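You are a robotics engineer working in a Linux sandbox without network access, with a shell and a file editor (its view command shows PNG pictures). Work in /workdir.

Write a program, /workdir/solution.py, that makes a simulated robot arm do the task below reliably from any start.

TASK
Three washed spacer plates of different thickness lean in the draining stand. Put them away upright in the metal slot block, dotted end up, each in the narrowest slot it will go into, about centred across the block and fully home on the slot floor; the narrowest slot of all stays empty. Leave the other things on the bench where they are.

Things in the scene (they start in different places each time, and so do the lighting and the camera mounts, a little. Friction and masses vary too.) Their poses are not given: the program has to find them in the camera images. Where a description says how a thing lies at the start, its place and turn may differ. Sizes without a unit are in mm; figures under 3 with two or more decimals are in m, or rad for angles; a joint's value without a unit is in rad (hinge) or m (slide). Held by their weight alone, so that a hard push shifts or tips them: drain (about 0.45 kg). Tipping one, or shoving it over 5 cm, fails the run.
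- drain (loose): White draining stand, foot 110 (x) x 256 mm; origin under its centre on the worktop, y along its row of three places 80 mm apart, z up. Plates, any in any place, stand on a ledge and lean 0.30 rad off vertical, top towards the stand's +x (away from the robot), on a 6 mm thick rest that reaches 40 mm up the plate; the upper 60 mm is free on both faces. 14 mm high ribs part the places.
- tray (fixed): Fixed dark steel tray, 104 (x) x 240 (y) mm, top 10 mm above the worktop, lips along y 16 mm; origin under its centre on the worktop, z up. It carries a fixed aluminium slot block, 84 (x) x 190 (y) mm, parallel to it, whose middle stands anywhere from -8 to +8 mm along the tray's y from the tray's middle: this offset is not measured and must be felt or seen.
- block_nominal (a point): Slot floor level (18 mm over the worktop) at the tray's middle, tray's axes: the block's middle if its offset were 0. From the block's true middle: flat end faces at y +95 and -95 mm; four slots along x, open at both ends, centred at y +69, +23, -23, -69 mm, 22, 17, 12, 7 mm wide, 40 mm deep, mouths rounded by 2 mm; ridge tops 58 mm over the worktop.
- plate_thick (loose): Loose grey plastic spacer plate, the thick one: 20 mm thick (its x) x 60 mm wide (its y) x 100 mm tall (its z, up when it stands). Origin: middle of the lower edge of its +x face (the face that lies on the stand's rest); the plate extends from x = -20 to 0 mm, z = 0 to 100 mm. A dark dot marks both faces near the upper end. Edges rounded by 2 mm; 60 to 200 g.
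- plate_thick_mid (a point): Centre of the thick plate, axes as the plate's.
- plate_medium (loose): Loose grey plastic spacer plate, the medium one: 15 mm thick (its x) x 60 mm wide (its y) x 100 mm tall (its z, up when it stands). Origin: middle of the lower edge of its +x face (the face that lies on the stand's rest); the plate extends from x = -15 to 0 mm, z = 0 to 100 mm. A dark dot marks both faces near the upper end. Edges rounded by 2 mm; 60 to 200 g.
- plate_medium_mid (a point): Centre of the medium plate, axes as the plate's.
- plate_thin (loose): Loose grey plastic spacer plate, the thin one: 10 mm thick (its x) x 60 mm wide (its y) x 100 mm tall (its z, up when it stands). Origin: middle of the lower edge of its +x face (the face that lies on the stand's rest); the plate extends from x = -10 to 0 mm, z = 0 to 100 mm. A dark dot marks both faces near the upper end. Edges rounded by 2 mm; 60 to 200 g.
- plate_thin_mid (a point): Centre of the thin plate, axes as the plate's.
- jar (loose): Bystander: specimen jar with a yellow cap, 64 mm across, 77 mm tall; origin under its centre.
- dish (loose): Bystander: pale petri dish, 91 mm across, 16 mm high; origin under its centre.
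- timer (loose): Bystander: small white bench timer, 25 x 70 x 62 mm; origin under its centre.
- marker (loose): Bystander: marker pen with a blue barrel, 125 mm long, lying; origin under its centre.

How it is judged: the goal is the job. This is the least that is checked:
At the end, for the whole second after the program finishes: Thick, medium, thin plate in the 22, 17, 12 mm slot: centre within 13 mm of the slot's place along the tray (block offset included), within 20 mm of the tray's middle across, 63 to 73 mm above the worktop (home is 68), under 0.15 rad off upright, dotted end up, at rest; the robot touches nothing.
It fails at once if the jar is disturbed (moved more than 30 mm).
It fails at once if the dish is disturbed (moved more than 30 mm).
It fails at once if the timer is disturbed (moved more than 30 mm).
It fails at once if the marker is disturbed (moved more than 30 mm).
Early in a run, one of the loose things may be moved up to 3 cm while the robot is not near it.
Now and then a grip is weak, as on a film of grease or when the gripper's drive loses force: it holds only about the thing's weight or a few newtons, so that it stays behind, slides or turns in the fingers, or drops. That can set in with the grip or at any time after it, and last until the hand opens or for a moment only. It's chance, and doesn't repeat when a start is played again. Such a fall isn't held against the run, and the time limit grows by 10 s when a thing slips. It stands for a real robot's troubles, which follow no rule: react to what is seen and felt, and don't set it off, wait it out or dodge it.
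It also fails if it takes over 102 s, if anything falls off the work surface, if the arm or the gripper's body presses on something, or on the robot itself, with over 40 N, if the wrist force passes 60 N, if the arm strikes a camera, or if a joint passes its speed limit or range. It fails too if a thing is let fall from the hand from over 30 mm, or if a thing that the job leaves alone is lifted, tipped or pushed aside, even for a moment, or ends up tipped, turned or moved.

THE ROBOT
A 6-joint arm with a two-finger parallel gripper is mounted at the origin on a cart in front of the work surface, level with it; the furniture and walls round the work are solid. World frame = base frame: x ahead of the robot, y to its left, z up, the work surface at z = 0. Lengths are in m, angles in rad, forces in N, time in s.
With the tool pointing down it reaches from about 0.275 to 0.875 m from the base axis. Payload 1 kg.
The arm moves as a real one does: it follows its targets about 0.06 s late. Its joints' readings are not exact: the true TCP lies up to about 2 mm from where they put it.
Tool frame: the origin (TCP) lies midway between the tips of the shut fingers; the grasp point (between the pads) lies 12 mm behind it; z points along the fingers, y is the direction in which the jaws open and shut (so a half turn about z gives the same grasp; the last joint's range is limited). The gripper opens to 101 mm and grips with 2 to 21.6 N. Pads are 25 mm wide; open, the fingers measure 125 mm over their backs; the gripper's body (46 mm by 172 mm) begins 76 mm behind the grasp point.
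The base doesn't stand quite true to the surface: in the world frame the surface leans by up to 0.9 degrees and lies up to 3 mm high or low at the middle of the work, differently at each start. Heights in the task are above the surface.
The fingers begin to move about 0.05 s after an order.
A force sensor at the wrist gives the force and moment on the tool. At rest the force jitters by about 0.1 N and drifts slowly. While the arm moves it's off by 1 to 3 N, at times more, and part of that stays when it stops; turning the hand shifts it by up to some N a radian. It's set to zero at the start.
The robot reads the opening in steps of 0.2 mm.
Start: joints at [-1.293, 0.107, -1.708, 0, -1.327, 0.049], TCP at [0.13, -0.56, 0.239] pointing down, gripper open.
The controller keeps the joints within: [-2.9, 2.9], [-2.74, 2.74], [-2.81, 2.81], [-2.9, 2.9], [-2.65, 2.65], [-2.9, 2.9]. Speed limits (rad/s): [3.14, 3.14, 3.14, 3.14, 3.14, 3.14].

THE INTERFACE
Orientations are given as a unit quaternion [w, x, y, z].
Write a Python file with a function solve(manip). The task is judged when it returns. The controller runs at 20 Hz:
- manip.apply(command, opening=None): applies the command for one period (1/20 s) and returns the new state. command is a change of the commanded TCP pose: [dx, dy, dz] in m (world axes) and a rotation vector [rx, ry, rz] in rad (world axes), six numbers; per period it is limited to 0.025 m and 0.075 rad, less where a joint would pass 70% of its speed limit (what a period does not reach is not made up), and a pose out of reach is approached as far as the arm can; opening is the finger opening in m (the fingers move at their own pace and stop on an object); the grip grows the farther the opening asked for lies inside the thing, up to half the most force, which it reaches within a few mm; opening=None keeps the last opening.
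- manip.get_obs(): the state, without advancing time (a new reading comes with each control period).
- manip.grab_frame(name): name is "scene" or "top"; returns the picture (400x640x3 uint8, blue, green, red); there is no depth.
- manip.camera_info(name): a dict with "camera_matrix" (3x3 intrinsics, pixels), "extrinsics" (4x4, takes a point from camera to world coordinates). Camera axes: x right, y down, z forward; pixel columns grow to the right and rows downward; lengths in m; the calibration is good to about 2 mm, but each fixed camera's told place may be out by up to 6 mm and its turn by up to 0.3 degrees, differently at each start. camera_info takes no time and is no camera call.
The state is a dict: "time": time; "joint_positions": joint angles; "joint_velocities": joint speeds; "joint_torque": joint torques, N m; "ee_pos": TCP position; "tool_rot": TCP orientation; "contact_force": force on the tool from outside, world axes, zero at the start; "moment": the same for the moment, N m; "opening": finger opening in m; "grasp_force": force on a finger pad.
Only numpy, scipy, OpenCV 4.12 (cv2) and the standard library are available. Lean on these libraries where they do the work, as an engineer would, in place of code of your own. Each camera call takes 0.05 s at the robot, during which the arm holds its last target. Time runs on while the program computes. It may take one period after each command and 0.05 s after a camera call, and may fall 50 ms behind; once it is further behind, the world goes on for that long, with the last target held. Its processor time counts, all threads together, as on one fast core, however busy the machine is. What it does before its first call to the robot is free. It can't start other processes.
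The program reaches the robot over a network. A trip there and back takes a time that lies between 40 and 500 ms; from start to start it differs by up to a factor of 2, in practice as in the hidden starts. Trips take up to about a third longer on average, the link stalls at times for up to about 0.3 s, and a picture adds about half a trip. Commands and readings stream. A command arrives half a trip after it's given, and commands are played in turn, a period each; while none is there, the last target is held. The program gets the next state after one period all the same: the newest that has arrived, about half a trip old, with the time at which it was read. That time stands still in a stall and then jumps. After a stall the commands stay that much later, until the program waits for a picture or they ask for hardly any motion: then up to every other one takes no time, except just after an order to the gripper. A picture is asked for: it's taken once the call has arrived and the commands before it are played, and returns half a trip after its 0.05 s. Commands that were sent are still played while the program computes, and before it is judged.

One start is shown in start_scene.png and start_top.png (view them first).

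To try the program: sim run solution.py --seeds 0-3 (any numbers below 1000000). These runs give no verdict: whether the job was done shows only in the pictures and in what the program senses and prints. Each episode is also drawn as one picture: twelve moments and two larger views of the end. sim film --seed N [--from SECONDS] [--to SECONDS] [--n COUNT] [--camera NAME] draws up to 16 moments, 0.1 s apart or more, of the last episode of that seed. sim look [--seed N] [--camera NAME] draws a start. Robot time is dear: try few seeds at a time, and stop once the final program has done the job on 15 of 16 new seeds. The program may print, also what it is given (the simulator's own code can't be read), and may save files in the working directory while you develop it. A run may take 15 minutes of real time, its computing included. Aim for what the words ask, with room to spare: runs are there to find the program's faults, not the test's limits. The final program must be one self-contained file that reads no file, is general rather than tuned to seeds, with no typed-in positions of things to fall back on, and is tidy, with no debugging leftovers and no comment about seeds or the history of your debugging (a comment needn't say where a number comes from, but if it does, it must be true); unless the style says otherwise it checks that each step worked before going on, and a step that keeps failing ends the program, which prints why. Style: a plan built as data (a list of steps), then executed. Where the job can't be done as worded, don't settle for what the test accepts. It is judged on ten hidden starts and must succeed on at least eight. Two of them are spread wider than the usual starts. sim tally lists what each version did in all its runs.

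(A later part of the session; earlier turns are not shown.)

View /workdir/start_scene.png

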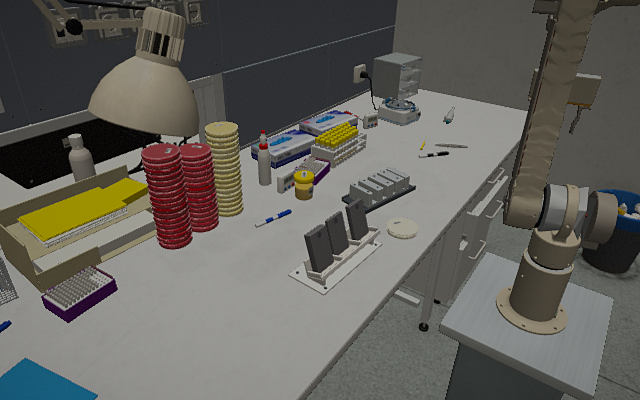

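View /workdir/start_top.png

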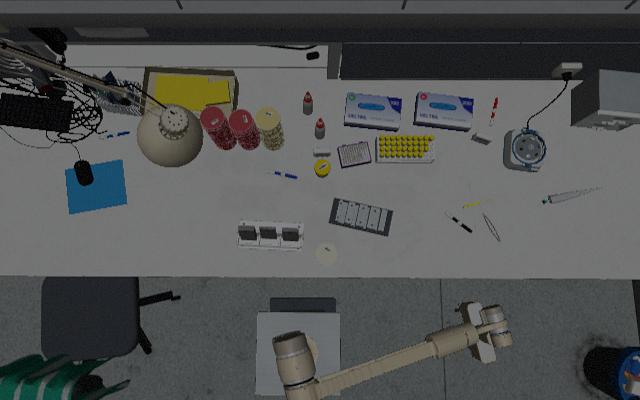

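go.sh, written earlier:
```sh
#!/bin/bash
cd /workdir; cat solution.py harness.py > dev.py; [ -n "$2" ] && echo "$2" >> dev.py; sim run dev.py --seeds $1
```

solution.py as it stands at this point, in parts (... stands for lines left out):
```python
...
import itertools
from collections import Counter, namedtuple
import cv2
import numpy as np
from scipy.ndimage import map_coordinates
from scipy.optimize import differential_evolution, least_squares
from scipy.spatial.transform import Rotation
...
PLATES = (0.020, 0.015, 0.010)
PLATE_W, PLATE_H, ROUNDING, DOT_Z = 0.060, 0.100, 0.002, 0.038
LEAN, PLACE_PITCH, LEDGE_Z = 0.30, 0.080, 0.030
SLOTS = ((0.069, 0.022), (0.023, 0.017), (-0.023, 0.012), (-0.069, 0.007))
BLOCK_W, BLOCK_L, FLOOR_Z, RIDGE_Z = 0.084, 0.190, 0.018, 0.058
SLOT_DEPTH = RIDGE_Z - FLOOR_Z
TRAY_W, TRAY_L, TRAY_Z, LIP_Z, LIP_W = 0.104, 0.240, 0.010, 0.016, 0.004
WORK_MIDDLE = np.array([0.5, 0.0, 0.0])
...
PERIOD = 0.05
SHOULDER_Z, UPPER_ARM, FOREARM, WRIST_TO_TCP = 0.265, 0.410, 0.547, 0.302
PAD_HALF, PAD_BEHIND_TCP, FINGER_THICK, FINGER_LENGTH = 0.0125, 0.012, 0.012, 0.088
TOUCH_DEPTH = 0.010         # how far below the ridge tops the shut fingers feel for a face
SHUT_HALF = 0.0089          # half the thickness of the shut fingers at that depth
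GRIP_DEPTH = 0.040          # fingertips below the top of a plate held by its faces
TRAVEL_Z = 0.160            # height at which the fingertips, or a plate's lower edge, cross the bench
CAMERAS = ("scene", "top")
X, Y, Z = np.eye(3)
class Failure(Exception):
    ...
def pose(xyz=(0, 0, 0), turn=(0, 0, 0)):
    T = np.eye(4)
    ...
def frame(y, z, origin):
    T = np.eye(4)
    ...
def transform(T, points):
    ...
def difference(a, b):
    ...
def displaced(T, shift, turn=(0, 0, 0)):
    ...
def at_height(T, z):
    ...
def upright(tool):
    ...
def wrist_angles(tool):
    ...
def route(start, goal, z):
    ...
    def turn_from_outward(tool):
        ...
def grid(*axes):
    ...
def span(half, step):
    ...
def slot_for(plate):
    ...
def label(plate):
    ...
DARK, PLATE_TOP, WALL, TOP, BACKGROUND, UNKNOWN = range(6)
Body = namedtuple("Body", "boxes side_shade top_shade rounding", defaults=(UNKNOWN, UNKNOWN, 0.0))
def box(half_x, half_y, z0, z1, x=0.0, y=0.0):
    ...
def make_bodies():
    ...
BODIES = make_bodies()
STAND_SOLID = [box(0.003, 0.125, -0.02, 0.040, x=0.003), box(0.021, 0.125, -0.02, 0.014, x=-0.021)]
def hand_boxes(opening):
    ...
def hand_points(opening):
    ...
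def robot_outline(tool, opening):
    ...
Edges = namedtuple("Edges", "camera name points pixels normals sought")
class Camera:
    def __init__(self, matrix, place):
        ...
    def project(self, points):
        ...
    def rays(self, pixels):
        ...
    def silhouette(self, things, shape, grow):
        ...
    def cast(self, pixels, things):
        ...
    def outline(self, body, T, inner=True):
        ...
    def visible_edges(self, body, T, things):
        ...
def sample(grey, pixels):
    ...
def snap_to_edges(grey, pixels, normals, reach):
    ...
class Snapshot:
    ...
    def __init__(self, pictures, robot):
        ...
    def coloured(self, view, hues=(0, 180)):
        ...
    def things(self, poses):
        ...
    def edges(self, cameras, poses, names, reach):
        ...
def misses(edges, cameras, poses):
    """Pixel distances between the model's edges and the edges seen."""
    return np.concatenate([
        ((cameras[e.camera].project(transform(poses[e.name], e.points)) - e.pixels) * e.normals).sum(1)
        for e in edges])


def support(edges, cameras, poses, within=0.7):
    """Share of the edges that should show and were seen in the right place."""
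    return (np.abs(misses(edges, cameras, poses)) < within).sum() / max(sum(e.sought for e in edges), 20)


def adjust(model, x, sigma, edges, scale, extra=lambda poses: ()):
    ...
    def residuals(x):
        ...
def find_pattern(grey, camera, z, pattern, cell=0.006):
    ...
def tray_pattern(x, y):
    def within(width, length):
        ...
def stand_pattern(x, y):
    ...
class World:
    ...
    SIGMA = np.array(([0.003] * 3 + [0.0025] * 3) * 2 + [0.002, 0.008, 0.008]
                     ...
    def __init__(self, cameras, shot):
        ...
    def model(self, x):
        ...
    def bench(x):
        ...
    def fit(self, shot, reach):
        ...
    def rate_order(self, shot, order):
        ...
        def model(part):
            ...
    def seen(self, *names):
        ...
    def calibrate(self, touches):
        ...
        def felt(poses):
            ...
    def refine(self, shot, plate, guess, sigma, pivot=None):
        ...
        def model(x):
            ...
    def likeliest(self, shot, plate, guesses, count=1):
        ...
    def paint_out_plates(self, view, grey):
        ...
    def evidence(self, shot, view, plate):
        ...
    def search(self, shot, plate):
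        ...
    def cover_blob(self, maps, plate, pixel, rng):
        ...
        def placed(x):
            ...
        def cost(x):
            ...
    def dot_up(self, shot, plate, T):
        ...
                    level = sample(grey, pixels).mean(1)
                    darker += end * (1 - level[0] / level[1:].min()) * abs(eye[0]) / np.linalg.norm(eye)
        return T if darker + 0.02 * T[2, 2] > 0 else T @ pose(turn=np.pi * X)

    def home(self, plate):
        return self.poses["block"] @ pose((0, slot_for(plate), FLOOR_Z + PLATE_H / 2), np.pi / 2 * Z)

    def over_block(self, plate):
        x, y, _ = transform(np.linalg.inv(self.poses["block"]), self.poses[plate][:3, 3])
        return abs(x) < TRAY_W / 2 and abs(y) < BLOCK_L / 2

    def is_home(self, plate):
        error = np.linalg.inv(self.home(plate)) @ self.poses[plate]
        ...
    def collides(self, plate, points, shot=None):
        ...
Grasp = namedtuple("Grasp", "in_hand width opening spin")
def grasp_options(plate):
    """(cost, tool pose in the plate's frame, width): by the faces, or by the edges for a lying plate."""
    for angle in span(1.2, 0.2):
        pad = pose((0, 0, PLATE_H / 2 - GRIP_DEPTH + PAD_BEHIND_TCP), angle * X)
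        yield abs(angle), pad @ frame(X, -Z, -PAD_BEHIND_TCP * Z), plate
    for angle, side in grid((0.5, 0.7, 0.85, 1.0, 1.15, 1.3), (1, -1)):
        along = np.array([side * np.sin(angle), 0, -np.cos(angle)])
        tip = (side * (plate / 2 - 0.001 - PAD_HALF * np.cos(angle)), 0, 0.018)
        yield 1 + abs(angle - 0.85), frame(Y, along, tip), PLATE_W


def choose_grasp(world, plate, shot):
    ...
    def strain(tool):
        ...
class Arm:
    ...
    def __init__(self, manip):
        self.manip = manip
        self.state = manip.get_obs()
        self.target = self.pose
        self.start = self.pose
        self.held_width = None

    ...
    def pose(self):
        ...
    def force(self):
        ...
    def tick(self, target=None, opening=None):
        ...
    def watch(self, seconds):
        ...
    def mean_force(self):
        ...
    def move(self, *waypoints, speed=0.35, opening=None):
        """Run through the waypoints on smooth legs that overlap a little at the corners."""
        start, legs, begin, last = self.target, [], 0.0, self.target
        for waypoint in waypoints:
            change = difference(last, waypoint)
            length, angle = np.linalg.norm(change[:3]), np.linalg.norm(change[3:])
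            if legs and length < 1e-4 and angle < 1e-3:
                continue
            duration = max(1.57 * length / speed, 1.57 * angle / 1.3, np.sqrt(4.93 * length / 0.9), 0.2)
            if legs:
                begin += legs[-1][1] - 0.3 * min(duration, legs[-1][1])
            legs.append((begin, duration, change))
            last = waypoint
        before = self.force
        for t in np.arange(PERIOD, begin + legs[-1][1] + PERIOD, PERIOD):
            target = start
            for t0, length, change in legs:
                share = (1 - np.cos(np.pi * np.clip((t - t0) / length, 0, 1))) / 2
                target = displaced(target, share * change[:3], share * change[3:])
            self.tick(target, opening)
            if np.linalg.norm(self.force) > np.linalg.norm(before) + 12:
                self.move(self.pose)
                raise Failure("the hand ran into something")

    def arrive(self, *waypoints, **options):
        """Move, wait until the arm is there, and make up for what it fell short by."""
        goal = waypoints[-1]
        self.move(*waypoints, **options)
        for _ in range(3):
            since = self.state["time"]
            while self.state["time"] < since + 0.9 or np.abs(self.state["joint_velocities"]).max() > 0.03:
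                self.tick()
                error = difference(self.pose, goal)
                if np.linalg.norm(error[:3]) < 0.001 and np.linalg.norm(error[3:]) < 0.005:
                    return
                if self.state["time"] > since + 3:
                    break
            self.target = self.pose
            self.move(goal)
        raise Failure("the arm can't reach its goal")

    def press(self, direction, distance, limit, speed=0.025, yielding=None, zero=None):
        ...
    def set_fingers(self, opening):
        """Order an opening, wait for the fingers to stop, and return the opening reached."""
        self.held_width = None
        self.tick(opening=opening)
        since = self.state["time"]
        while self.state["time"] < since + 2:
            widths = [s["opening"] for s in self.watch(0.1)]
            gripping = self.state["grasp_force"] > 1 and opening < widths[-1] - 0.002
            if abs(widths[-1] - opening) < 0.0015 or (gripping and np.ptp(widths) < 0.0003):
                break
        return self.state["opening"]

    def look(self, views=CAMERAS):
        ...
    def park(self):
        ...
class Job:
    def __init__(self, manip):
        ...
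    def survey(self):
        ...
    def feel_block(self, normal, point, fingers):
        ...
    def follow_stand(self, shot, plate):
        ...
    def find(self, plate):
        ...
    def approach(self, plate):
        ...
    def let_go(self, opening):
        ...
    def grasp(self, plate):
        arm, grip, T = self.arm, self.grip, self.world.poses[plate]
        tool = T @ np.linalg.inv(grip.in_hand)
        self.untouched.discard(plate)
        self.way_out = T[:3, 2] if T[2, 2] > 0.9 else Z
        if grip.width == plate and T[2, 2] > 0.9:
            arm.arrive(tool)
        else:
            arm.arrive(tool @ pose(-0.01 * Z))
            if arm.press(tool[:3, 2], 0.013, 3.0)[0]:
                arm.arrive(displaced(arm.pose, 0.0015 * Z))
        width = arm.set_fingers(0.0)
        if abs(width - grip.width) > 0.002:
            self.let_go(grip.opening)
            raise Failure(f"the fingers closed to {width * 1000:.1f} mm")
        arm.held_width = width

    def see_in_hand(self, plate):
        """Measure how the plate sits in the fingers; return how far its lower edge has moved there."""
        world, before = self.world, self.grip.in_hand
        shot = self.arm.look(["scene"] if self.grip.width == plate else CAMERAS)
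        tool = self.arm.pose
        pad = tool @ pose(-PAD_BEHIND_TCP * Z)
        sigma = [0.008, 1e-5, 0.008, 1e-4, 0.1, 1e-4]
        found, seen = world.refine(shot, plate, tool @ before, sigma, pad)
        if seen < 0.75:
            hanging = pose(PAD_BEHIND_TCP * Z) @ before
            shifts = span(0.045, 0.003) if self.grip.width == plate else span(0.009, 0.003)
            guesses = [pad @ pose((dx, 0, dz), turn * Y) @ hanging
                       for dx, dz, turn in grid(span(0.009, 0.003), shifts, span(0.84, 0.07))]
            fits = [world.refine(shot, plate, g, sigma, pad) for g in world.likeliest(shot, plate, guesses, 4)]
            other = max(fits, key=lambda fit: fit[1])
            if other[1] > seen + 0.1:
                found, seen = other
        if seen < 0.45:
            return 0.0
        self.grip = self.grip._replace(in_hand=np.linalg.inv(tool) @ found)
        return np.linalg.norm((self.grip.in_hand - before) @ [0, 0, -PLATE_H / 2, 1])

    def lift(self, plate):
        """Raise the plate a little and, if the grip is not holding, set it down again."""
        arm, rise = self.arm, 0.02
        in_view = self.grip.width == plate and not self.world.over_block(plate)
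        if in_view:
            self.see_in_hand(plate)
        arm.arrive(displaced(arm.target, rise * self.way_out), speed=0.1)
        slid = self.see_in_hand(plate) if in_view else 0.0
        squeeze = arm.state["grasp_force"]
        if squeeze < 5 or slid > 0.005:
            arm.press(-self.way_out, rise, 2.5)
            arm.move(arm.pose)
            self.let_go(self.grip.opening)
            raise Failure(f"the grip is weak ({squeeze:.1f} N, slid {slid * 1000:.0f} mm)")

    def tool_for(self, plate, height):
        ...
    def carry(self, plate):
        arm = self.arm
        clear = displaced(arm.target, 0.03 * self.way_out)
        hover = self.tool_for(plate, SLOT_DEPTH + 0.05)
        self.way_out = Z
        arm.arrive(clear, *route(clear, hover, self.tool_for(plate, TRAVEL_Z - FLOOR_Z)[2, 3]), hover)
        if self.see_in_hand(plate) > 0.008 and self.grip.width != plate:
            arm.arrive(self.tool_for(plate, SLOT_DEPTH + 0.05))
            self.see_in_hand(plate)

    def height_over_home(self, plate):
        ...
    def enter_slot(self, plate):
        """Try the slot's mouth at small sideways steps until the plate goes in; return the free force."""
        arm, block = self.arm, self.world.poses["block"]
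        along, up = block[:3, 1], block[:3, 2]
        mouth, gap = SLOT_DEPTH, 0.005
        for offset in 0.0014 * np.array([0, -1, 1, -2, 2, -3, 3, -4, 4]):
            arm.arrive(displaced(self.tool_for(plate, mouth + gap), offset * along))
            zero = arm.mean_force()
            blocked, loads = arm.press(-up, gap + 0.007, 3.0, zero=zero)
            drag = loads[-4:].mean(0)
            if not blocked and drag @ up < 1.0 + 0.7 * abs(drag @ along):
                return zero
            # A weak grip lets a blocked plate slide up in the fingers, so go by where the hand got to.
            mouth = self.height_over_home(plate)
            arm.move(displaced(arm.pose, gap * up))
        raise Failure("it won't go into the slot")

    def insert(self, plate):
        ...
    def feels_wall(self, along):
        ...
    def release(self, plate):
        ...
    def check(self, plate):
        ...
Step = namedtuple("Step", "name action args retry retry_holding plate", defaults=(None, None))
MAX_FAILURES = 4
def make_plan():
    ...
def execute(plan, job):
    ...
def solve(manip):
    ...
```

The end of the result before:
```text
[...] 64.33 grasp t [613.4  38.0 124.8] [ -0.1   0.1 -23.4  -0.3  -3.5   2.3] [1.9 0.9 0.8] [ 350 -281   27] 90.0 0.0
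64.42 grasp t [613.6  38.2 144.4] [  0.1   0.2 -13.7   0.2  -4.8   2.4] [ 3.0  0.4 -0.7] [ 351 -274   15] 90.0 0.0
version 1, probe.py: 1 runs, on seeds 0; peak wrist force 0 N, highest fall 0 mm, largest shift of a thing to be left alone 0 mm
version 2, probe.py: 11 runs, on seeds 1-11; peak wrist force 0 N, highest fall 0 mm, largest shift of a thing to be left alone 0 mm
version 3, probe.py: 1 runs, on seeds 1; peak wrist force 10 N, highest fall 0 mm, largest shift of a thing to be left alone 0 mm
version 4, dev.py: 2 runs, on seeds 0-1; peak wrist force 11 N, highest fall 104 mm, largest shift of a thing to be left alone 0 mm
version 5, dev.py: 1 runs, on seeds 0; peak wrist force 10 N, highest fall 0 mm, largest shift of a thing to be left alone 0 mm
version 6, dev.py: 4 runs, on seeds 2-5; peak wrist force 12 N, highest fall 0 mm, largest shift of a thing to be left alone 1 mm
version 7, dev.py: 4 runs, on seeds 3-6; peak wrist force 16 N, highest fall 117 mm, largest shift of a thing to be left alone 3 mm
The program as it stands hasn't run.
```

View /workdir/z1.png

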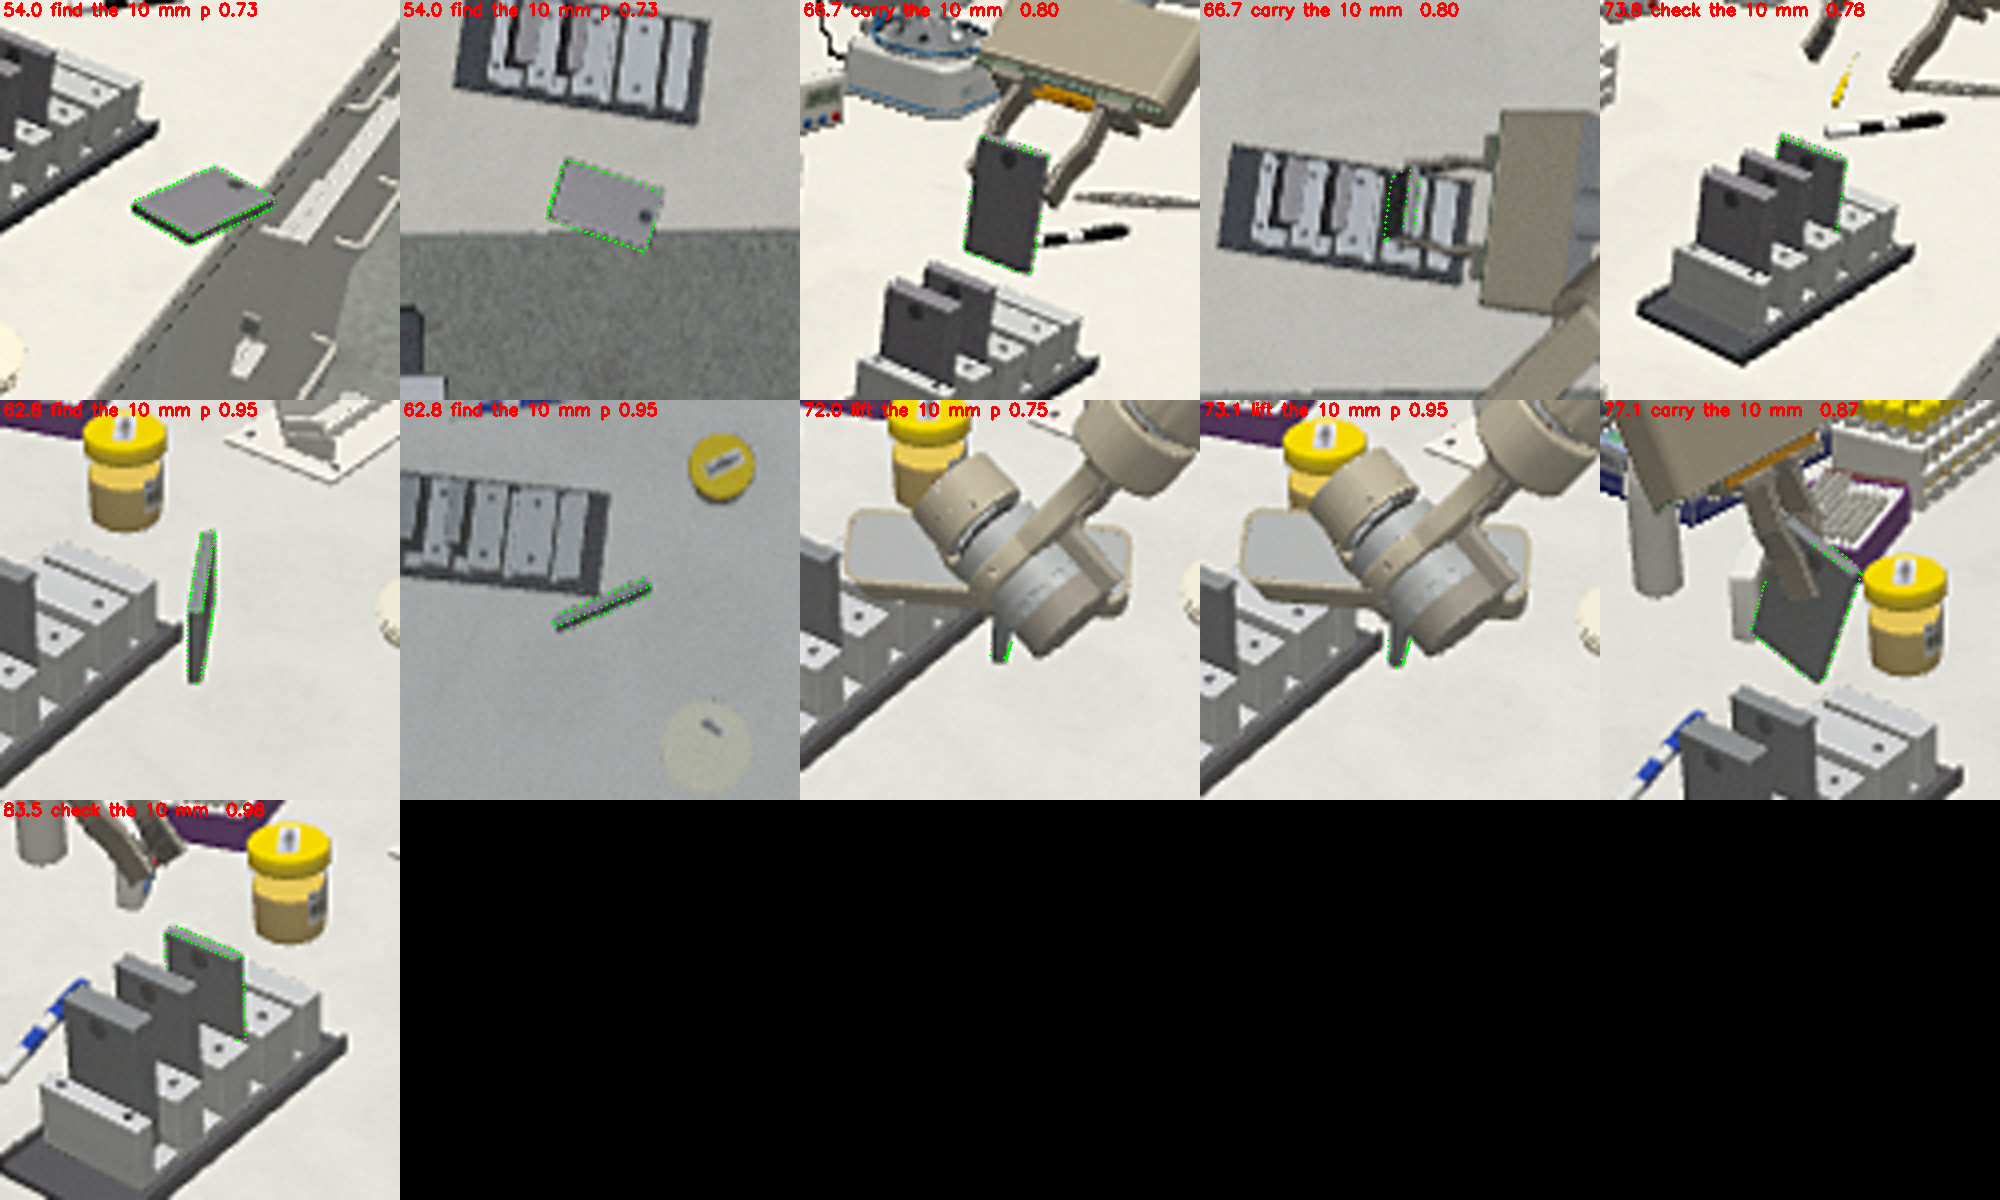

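```bash
cd /workdir; python3 - <<'E'
exec(open('ed.py').read())
rep('''    for angle, side in grid((0.5, 0.7, 0.85, 1.0, 1.15, 1.3), (1, -1)):
        along = np.array([side * np.sin(angle), 0, -np.cos(angle)])
        tip = (side * (plate / 2 - 0.001 - PAD_HALF * np.cos(angle)), 0, 0.018)
        yield 1 + abs(angle - 0.85), frame(Y, along, tip), PLATE_W
''','''    for angle, side, short in grid((0.5, 0.7, 0.85, 1.0, 1.15, 1.3), (1, -1), (0.001, 0.4 * plate)):
        along = np.array([side * np.sin(angle), 0, -np.cos(angle)])
        tip = (side * (plate / 2 - short - PAD_HALF * np.cos(angle)), 0, 0.018)    # `short` of the far face
        yield 1 + abs(angle - 0.85) + 200 * short, frame(Y, along, tip), PLATE_W
''')
rep('''        self.tick(opening=opening)
        since = self.state["time"]
''','''        self.tick(opening=opening)
        since, before = self.state["time"], self.state["opening"]
''')
rep('''            gripping = self.state["grasp_force"] > 1 and opening < widths[-1] - 0.002
            if abs(widths[-1] - opening) < 0.0015 or (gripping and np.ptp(widths) < 0.0003):
''','''            stopped = widths[-1] < before - 0.004 and np.ptp(widths) < 0.0003
            if abs(widths[-1] - opening) < 0.0015 or stopped:
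''')
rep('''            if arm.press(tool[:3, 2], 0.013, 3.0)[0]:
                arm.arrive(displaced(arm.pose, 0.0015 * Z))
''','''            touched, _ = arm.press(tool[:3, 2], 0.016, 3.0)
            arm.arrive(displaced(arm.pose, 0.0015 * Z) if touched else tool)
''')
rep('''        goal = waypoints[-1]
''','''        goal, before = waypoints[-1], self.force
''')
rep('''                    break
            self.target = self.pose
''','''                    break
            self.guard(before, 6)
            self.target = self.pose
''')
rep('''            if np.linalg.norm(self.force) > np.linalg.norm(before) + 12:
                self.move(self.pose)
                raise Failure("the hand ran into something")
''','''            self.guard(before, 12)

    def guard(self, before, limit):
        """Ease off and fail if the force on the hand has grown by more than the limit."""
        if np.linalg.norm(self.force) > np.linalg.norm(before) + limit:
            self.move(self.pose)
            raise Failure("the hand ran into something")
''')
rep("def support(edges, cameras, poses, within=0.7):","def support(edges, cameras, poses, within=0.7):")
rep("max(sum(e.sought for e in edges), 20)","max(sum(e.sought for e in edges), 30)")
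rep('''        if seen < 0.45:
            return 0.0
''','''        if seen < 0.55:
            return None
''')
rep("return how far its lower edge has moved there.\"\"\"","return how far its lower edge has moved there, if seen.\"\"\"")
between("        in_view = self.grip.width","            arm.press(-self.way_out",'''        in_view = self.in_stand(plate) and self.see_in_hand(plate) is not None
        arm.arrive(displaced(arm.target, rise * self.way_out), speed=0.1)
        slid = (in_view and self.see_in_hand(plate)) or 0.0
        squeeze = arm.state["grasp_force"]
        if squeeze < 5 or slid > 0.005:
''')
rep("if self.see_in_hand(plate) > 0.008 and self.grip.width != plate:","if (self.see_in_hand(plate) or 0.0) > 0.012 and self.grip.width != plate:")
rep("self.in_stand(plate) and","self.world.in_stand(plate) and")
rep('''    def over_block(self''','''    def in_stand(self, plate):
        local = np.linalg.inv(self.poses["stand"]) @ self.poses[plate]
        return local[2, 2] > 0.95 and (np.abs(local[:3, 3] - PLATE_H / 2 * Z) < (0.03, 0.12, 0.015)).all()

    def over_block(self''')
rep('''            drag = loads[-4:].mean(0)
            if not blocked and drag @ up < 1.0 + 0.7 * abs(drag @ along):
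                return zero
            # A weak grip lets a blocked plate slide up in the fingers, so go by where the hand got to.
            mouth = self.height_over_home(plate)
''','''            drag = arm.mean_force() - zero if blocked else loads[-4:].mean(0)
            height = self.height_over_home(plate)
            # In a weak grip a blocked plate slides up the fingers: the hand gets down, but feels a drag.
            if height < mouth - 0.003 and drag @ up < 1.0 + 0.7 * abs(drag @ along):
                return zero
            mouth = height
''')
save()
E
cat > inj.py <<'E'
# test only: wrong block place, stale stand pose, light grip at the slot
_f=Job.find; _ins=Job.insert; ST={}
def find(s,p):
    if not ST:
        h=int(abs(s.manip.camera_info('top')['extrinsics'][0,3])*1e6); ST['h']=h
        a=h%7; d=pose((.028*np.cos(a),.028*np.sin(a),0))
        for n in ('stand',*PLATES): s.world.poses[n]=d@s.world.poses[n]
    _f(s,p)
def insert(s,p):
    B=s.world.poses['block']; first=p not in ST; ST[p]=1
    if first:
        s.world.poses['block']=B@pose(Y*{.02:.0028,.015:-.002,.01:.002}[p]*(1 if ST['h']%2 else -1))
        if p!=.02:
            s.arm.tick(opening=p-(.0005 if p==.015 else .001)); s.arm.watch(.5); print('   light grip',s.arm.state['grasp_force'])
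    try: _ins(s,p)
    finally: s.world.poses['block']=B
Job.find=find; Job.insert=insert
E
time ./go.sh 7-8 "$(cat inj.py)" > o1; grep -v "touch axis\|feel the" o1; python3 - <<'E'
import pickle,glob
for f in glob.glob('/workdir/data/r*.pkl'):
    g=[t[3]['grasp_force'] for t in pickle.load(open(f,'rb'))['ticks'] if t[0][:4] in('lift','carr')]
    print(f,min(g),sum(x<9 for x in g))
E
```

```text
seed 7: ran (68.51 s, 1.92 s of it while the program computed)
  peaks (forces smoothed over 0.04 s; joint_speed as a share of its limit): {'wrist_N': 10.24, 'joint_speed': 0.33}
  printed:
    0.0 survey the bench w 100.8 g 0.0
          press True drag [-0.3  0.4  3.3] 12.5 of 28.0 side [ 2.0 -0.8  0.0] F [-0.9  0.8  3.9] 1.1s
          press True drag [-3.9 -1.1  2.1] 17.1 of 28.0 side [-0.1  0.5  0.1] F [-6.2 -1.1  3.5] 1.4s
          press True drag [-0.5  3.0  1.3] 12.2 of 28.0 side [-0.1 -0.0  0.3] F [-1.8  4.8  1.8] 1.4s
    13.1 find the 20 mm plate w 0.5 g 0.0
          fit 0.02 0.34 [ 4.5 -0.9  2.0 -0.2  5.7  0.8]
          fit 0.02 0.94 [  0.8  -0.9   0.4  -6.5 -16.7   6.4]
    13.6 approach the 20 mm plate w 0.5 g 0.0
          fit 0.02 0.96 [ 0.1  0.2 -0.1 -0.2  1.4 -0.3]
    16.4 grasp the 20 mm plate w 50.0 g 0.0
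    17.8 lift the 20 mm plate w 19.9 g 10.8
          fit 0.02 1.00 [-0.0  0.4  0.3  5.3  0.0 -0.0]
          fit 0.02 0.94 [ 0.0  0.4  0.2 -1.3 -0.0  0.0]
    18.8 carry the 20 mm plate w 19.9 g 10.8
          fit 0.02 0.99 [ 0.0 -0.7 -0.2  4.6 -0.0  0.0]
    21.9 insert the 20 mm plate w 19.9 g 10.8
          press True drag [-1.6  0.5  3.4] 4.6 of 12.0 side [ 1.7 -0.6  0.0] F [-2.8  1.2  7.8] 0.6s
          press True drag [-1.1  0.5  3.7] 5.0 of 12.0 side [ 1.5 -0.6  0.0] F [-2.1  1.0  7.7] 0.6s
          press True drag [-0.9  0.2  4.3] 4.7 of 12.0 side [ 1.9 -0.6  0.0] F [-1.9  0.8  8.6] 0.6s
          press True drag [-0.2  0.8  3.0] 4.8 of 12.0 side [ 1.3 -0.6  0.0] F [-0.9  1.0  4.7] 0.5s
          press False drag [-0.5 -0.4 -0.3] 11.4 of 12.0 side [-0.7 -0.1 -0.0] F [-0.5 -0.0  0.2] 0.7s
          press True drag [-1.1 -0.1  3.5] 33.7 of 35.6 side [ 1.9 -0.3  0.0] F [-1.4  0.6  6.7] 1.7s
    31.9 release the 20 mm plate w 19.9 g 10.8
    33.2 check the 20 mm plate w 32.1 g 0.0
          fit 0.02 0.98 [-0.0 -1.1  0.8 -7.2 -0.4 -0.1]
    33.4 find the 15 mm plate w 32.1 g 0.0
          fit 0.015 0.98 [ 1.2  0.1  1.1  1.2 -0.6 -2.1]
    33.8 approach the 15 mm plate w 32.1 g 0.0
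          fit 0.015 0.99 [-0.0  0.1 -0.0 -0.5  1.2 -0.4]
    36.0 grasp the 15 mm plate w 45.0 g 0.0
    37.4 lift the 15 mm plate w 14.9 g 10.8
          fit 0.015 0.99 [ 0.0  0.3  0.2  0.0 -0.0 -0.0]
          fit 0.015 0.99 [-0.0  0.6  0.8  7.7  0.0 -0.0]
    38.6 carry the 15 mm plate w 14.9 g 10.8
          fit 0.015 0.97 [  0.0  -0.8  -0.9 -12.6  -0.0  -0.0]
    42.0 insert the 15 mm plate w 14.9 g 10.8
       light grip 10.800018310546875
          press True drag [-0.2  0.3  2.7] 4.7 of 12.0 side [ 1.3 -0.5  0.0] F [-0.4  0.7  6.2] 0.6s
          press False drag [0.3 1.2 0.6] 12.6 of 12.0 side [ 0.6 -0.0  0.0] F [0.9 1.1 0.3] 0.8s
          press True drag [0.6 1.8 5.0] 26.5 of 29.4 side [ 0.5 -0.5 -0.0] F [-0.2  0.5  8.8] 1.4s
    48.1 release the 15 mm plate w 14.9 g 10.8
    49.4 check the 15 mm plate w 27.1 g 0.0
          fit 0.015 0.98 [-0.0 -0.4  0.7 -7.7  0.4 -0.1]
    49.6 find the 10 mm plate w 27.1 g 0.0
          fit 0.01 0.94 [0.5 0.2 0.6 0.6 0.6 0.4]
    50.0 approach the 10 mm plate w 27.1 g 0.0
          fit 0.01 0.89 [-0.1  0.1  0.0 -0.5  1.7 -0.7]
    52.3 grasp the 10 mm plate w 40.0 g 0.0
    53.7 lift the 10 mm plate w 10.0 g 10.8
          fit 0.01 0.98 [ 0.0  0.3  0.1  6.5 -0.0 -0.0]
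          fit 0.01 0.97 [ 0.0  0.3  0.5  4.4 -0.0 -0.0]
    54.7 carry the 10 mm plate w 9.9 g 10.8
          fit 0.01 0.91 [ 0.0 -0.6 -0.5  1.4 -0.0 -0.0]
    58.1 insert the 10 mm plate w 9.9 g 10.8
       light grip 10.799913704395294
          press True drag [-0.5  0.6  4.0] 4.6 of 12.0 side [ 2.1 -1.3  0.0] F [-1.0  0.5  7.9] 0.6s
          press True drag [-0.1  0.3  1.8] 5.3 of 12.0 side [ 1.5 -0.8  0.0] F [-0.3  0.9  4.3] 0.5s
          press False drag [-0.5  0.1 -0.2] 11.5 of 12.0 side [0.2 0.0 0.0] F [-0.3  0.7  0.1] 0.8s
          press True drag [-1.7  2.5  5.6] 33.5 of 35.4 side [ 1.0 -0.0  0.0] F [-2.5  2.7  9.9] 1.7s
    65.6 release the 10 mm plate w 10.0 g 10.8
    66.8 check the 10 mm plate w 22.0 g 0.0
          fit 0.01 0.69 [-0.0 -0.4  0.1  4.6 -1.5 -0.1]
    67.1 s: all three plates are home.
    log 308024
seed 8: ran (68.49 s, 2.42 s of it while the program computed)
  peaks (forces smoothed over 0.04 s; joint_speed as a share of its limit): {'wrist_N': 10.58, 'joint_speed': 0.41}
  printed:
    0.0 survey the bench w 100.8 g 0.0
          press True drag [-0.9  0.3  3.8] 12.9 of 28.0 side [1.8 0.5 0.0] F [-1.6  0.8 11.2] 1.1s
          press True drag [-2.8 -0.1  3.0] 10.4 of 28.0 side [-0.0 -0.2  0.4] F [-5.8  0.0  5.3] 1.0s
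          press True drag [ 0.3  3.3 -1.6] 8.0 of 28.0 side [ 0.2 -0.0  0.5] F [-0.1  5.3 -2.5] 0.8s
    14.0 find the 20 mm plate w 0.5 g 0.0
          fit 0.02 0.25 [-2.1  0.8 -1.8 -1.8 -0.7 -0.6]
          fit 0.02 0.86 [ -0.7  -3.9  -0.2  25.9  -1.0 -39.1]
    14.5 approach the 20 mm plate w 0.5 g 0.0
          fit 0.02 0.97 [-0.0 -0.0  0.2  0.8  1.3 -0.7]
    17.9 grasp the 20 mm plate w 50.0 g 0.0
    19.4 lift the 20 mm plate w 20.1 g 10.7
          fit 0.02 0.37 [-0.0 -2.9 -0.8 12.1  0.0 -0.0]
          fit 0.02 0.37 [ -0.0   0.0  -4.0 -36.0  -0.0   0.0]
          fit 0.02 0.33 [  0.0   1.0  -4.2 -42.1  -0.0   0.0]
          fit 0.02 0.33 [-0.0  0.0 -1.4  2.3  0.0 -0.0]
          fit 0.02 0.37 [-0.0 -1.7  1.6 55.9  0.0 -0.0]
    20.8 carry the 20 mm plate w 20.1 g 10.7
          fit 0.02 0.95 [-0.0 -0.1  1.5  3.2  0.0 -0.0]
    24.7 insert the 20 mm plate w 20.1 g 10.7
          press True drag [-0.3 -0.2  3.1] 3.7 of 12.0 side [1.5 0.6 0.0] F [-0.2  0.1  4.7] 0.5s
          press True drag [-0.3 -0.0  4.5] 4.4 of 12.0 side [1.4 0.8 0.0] F [-2.0  0.3  8.9] 0.6s
          press False drag [-0.1  0.7  0.0] 11.7 of 12.0 side [0.6 0.9 0.0] F [0.4 0.4 0.4] 0.8s
          press True drag [-1.4  2.4  5.5] 33.0 of 35.9 side [0.8 0.0 0.0] F [-2.7  1.0  9.1] 1.6s
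    31.5 release the 20 mm plate w 19.9 g 10.8
    32.7 check the 20 mm plate w 32.1 g 0.0
          fit 0.02 0.91 [ 0.0 -0.1  1.0  4.8  2.3 -0.1]
    33.0 find the 15 mm plate w 32.1 g 0.0
          fit 0.015 0.94 [ -4.6  -0.2  -0.2   2.2  -2.5 -10.5]
    33.4 approach the 15 mm plate w 32.1 g 0.0
          fit 0.015 0.98 [-0.1  0.0  0.1  0.3  0.9 -3.2]
    36.1 grasp the 15 mm plate w 45.0 g 0.0
    37.4 lift the 15 mm plate w 14.9 g 10.8
          fit 0.015 0.83 [-0.0 -3.8 -1.0  6.1  0.0 -0.0]
          fit 0.015 0.87 [-0.0 -0.4  0.7 -3.9 -0.0 -0.0]
    38.5 carry the 15 mm plate w 14.9 g 10.8
          fit 0.015 0.92 [-0.0  5.8  1.7 -2.7  0.0 -0.0]
    42.6 insert the 15 mm plate w 14.9 g 10.8
       light grip 10.79648181796074
          press True drag [-0.4 -0.8  3.8] 4.0 of 12.0 side [1.8 0.4 0.0] F [-0.6 -1.1  7.5] 0.5s
          press False drag [ 0.6 -0.6  0.2] 11.0 of 12.0 side [0.1 0.1 0.0] F [ 0.9 -0.6  0.8] 0.7s
          press True drag [-1.5 -1.0  8.1] 33.5 of 36.1 side [1.4 0.0 0.0] F [-3.1 -1.3  7.7] 1.9s
    48.5 release the 15 mm plate w 14.9 g 10.8
    49.7 check the 15 mm plate w 27.1 g 0.0
          fit 0.015 0.95 [ 0.0 -1.6 -0.3 10.1  2.1 -0.4]
    50.0 find the 10 mm plate w 27.1 g 0.0
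          fit 0.01 0.92 [  4.5  -0.2   0.4   3.4   1.7 -13.3]
    50.4 approach the 10 mm plate w 27.1 g 0.0
          fit 0.01 0.94 [ 0.0  0.2 -0.1  0.8  1.3 -3.6]
    52.8 grasp the 10 mm plate w 40.0 g 0.0
    54.3 lift the 10 mm plate w 9.9 g 10.8
          fit 0.01 0.87 [-0.0 -3.8 -0.7  3.2 -0.0 -0.0]
          fit 0.01 1.00 [-0.0 -0.0 -0.4 -6.7  0.0 -0.0]
    55.3 carry the 10 mm plate w 9.9 g 10.8
          fit 0.01 1.00 [-0.0  4.5  2.4 -2.1  0.0 -0.0]
    58.8 insert the 10 mm plate w 9.9 g 10.8
       light grip 10.797872990369797
          press True drag [-1.2  0.1  3.3] 4.6 of 12.0 side [0.9 0.2 0.0] F [-2.3 -0.6  6.9] 0.5s
          press True drag [-0.7 -0.3  3.8] 1.5 of 12.0 side [1.3 0.5 0.0] F [-1.9  0.0  6.5] 0.4s
          press False drag [ 0.3 -0.2 -0.2] 11.7 of 12.0 side [-0.2  0.1 -0.0] F [ 0.5 -0.3 -0.4] 0.7s
          press True drag [-0.9  0.0  4.7] 33.0 of 36.0 side [2.1 0.4 0.0] F [-2.3  0.3  8.9] 1.6s
    65.7 release the 10 mm plate w 9.9 g 10.8
    66.9 check the 10 mm plate w 22.0 g 0.0
          fit 0.01 0.96 [ 0.0 -1.5  0.6 11.0  4.4  0.2]
    67.1 s: all three plates are home.
    log 304016
seed 7 drawn, picture: /workdir/pics/film_26_7.png
seed 8 drawn, picture: /workdir/pics/film_26_8.png
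2 run
/workdir/data/r304016.pkl 10.702682733535767 0
/workdir/data/r320065.pkl 10.751507431268692 0
/workdir/data/r294920.pkl 0.0 10
/workdir/data/r336461.pkl 0.0 10
/workdir/data/r340836.pkl 10.664613246917725 0
/workdir/data/r295154.pkl 0.0 10
/workdir/data/r301035.pkl 10.742212235927582 0
/workdir/data/r308024.pkl 10.773524791002274 0
/workdir/data/r321290.pkl 0.0 12

real	2m42.499s
user	0m0.050s
sys	0m0.016s
```

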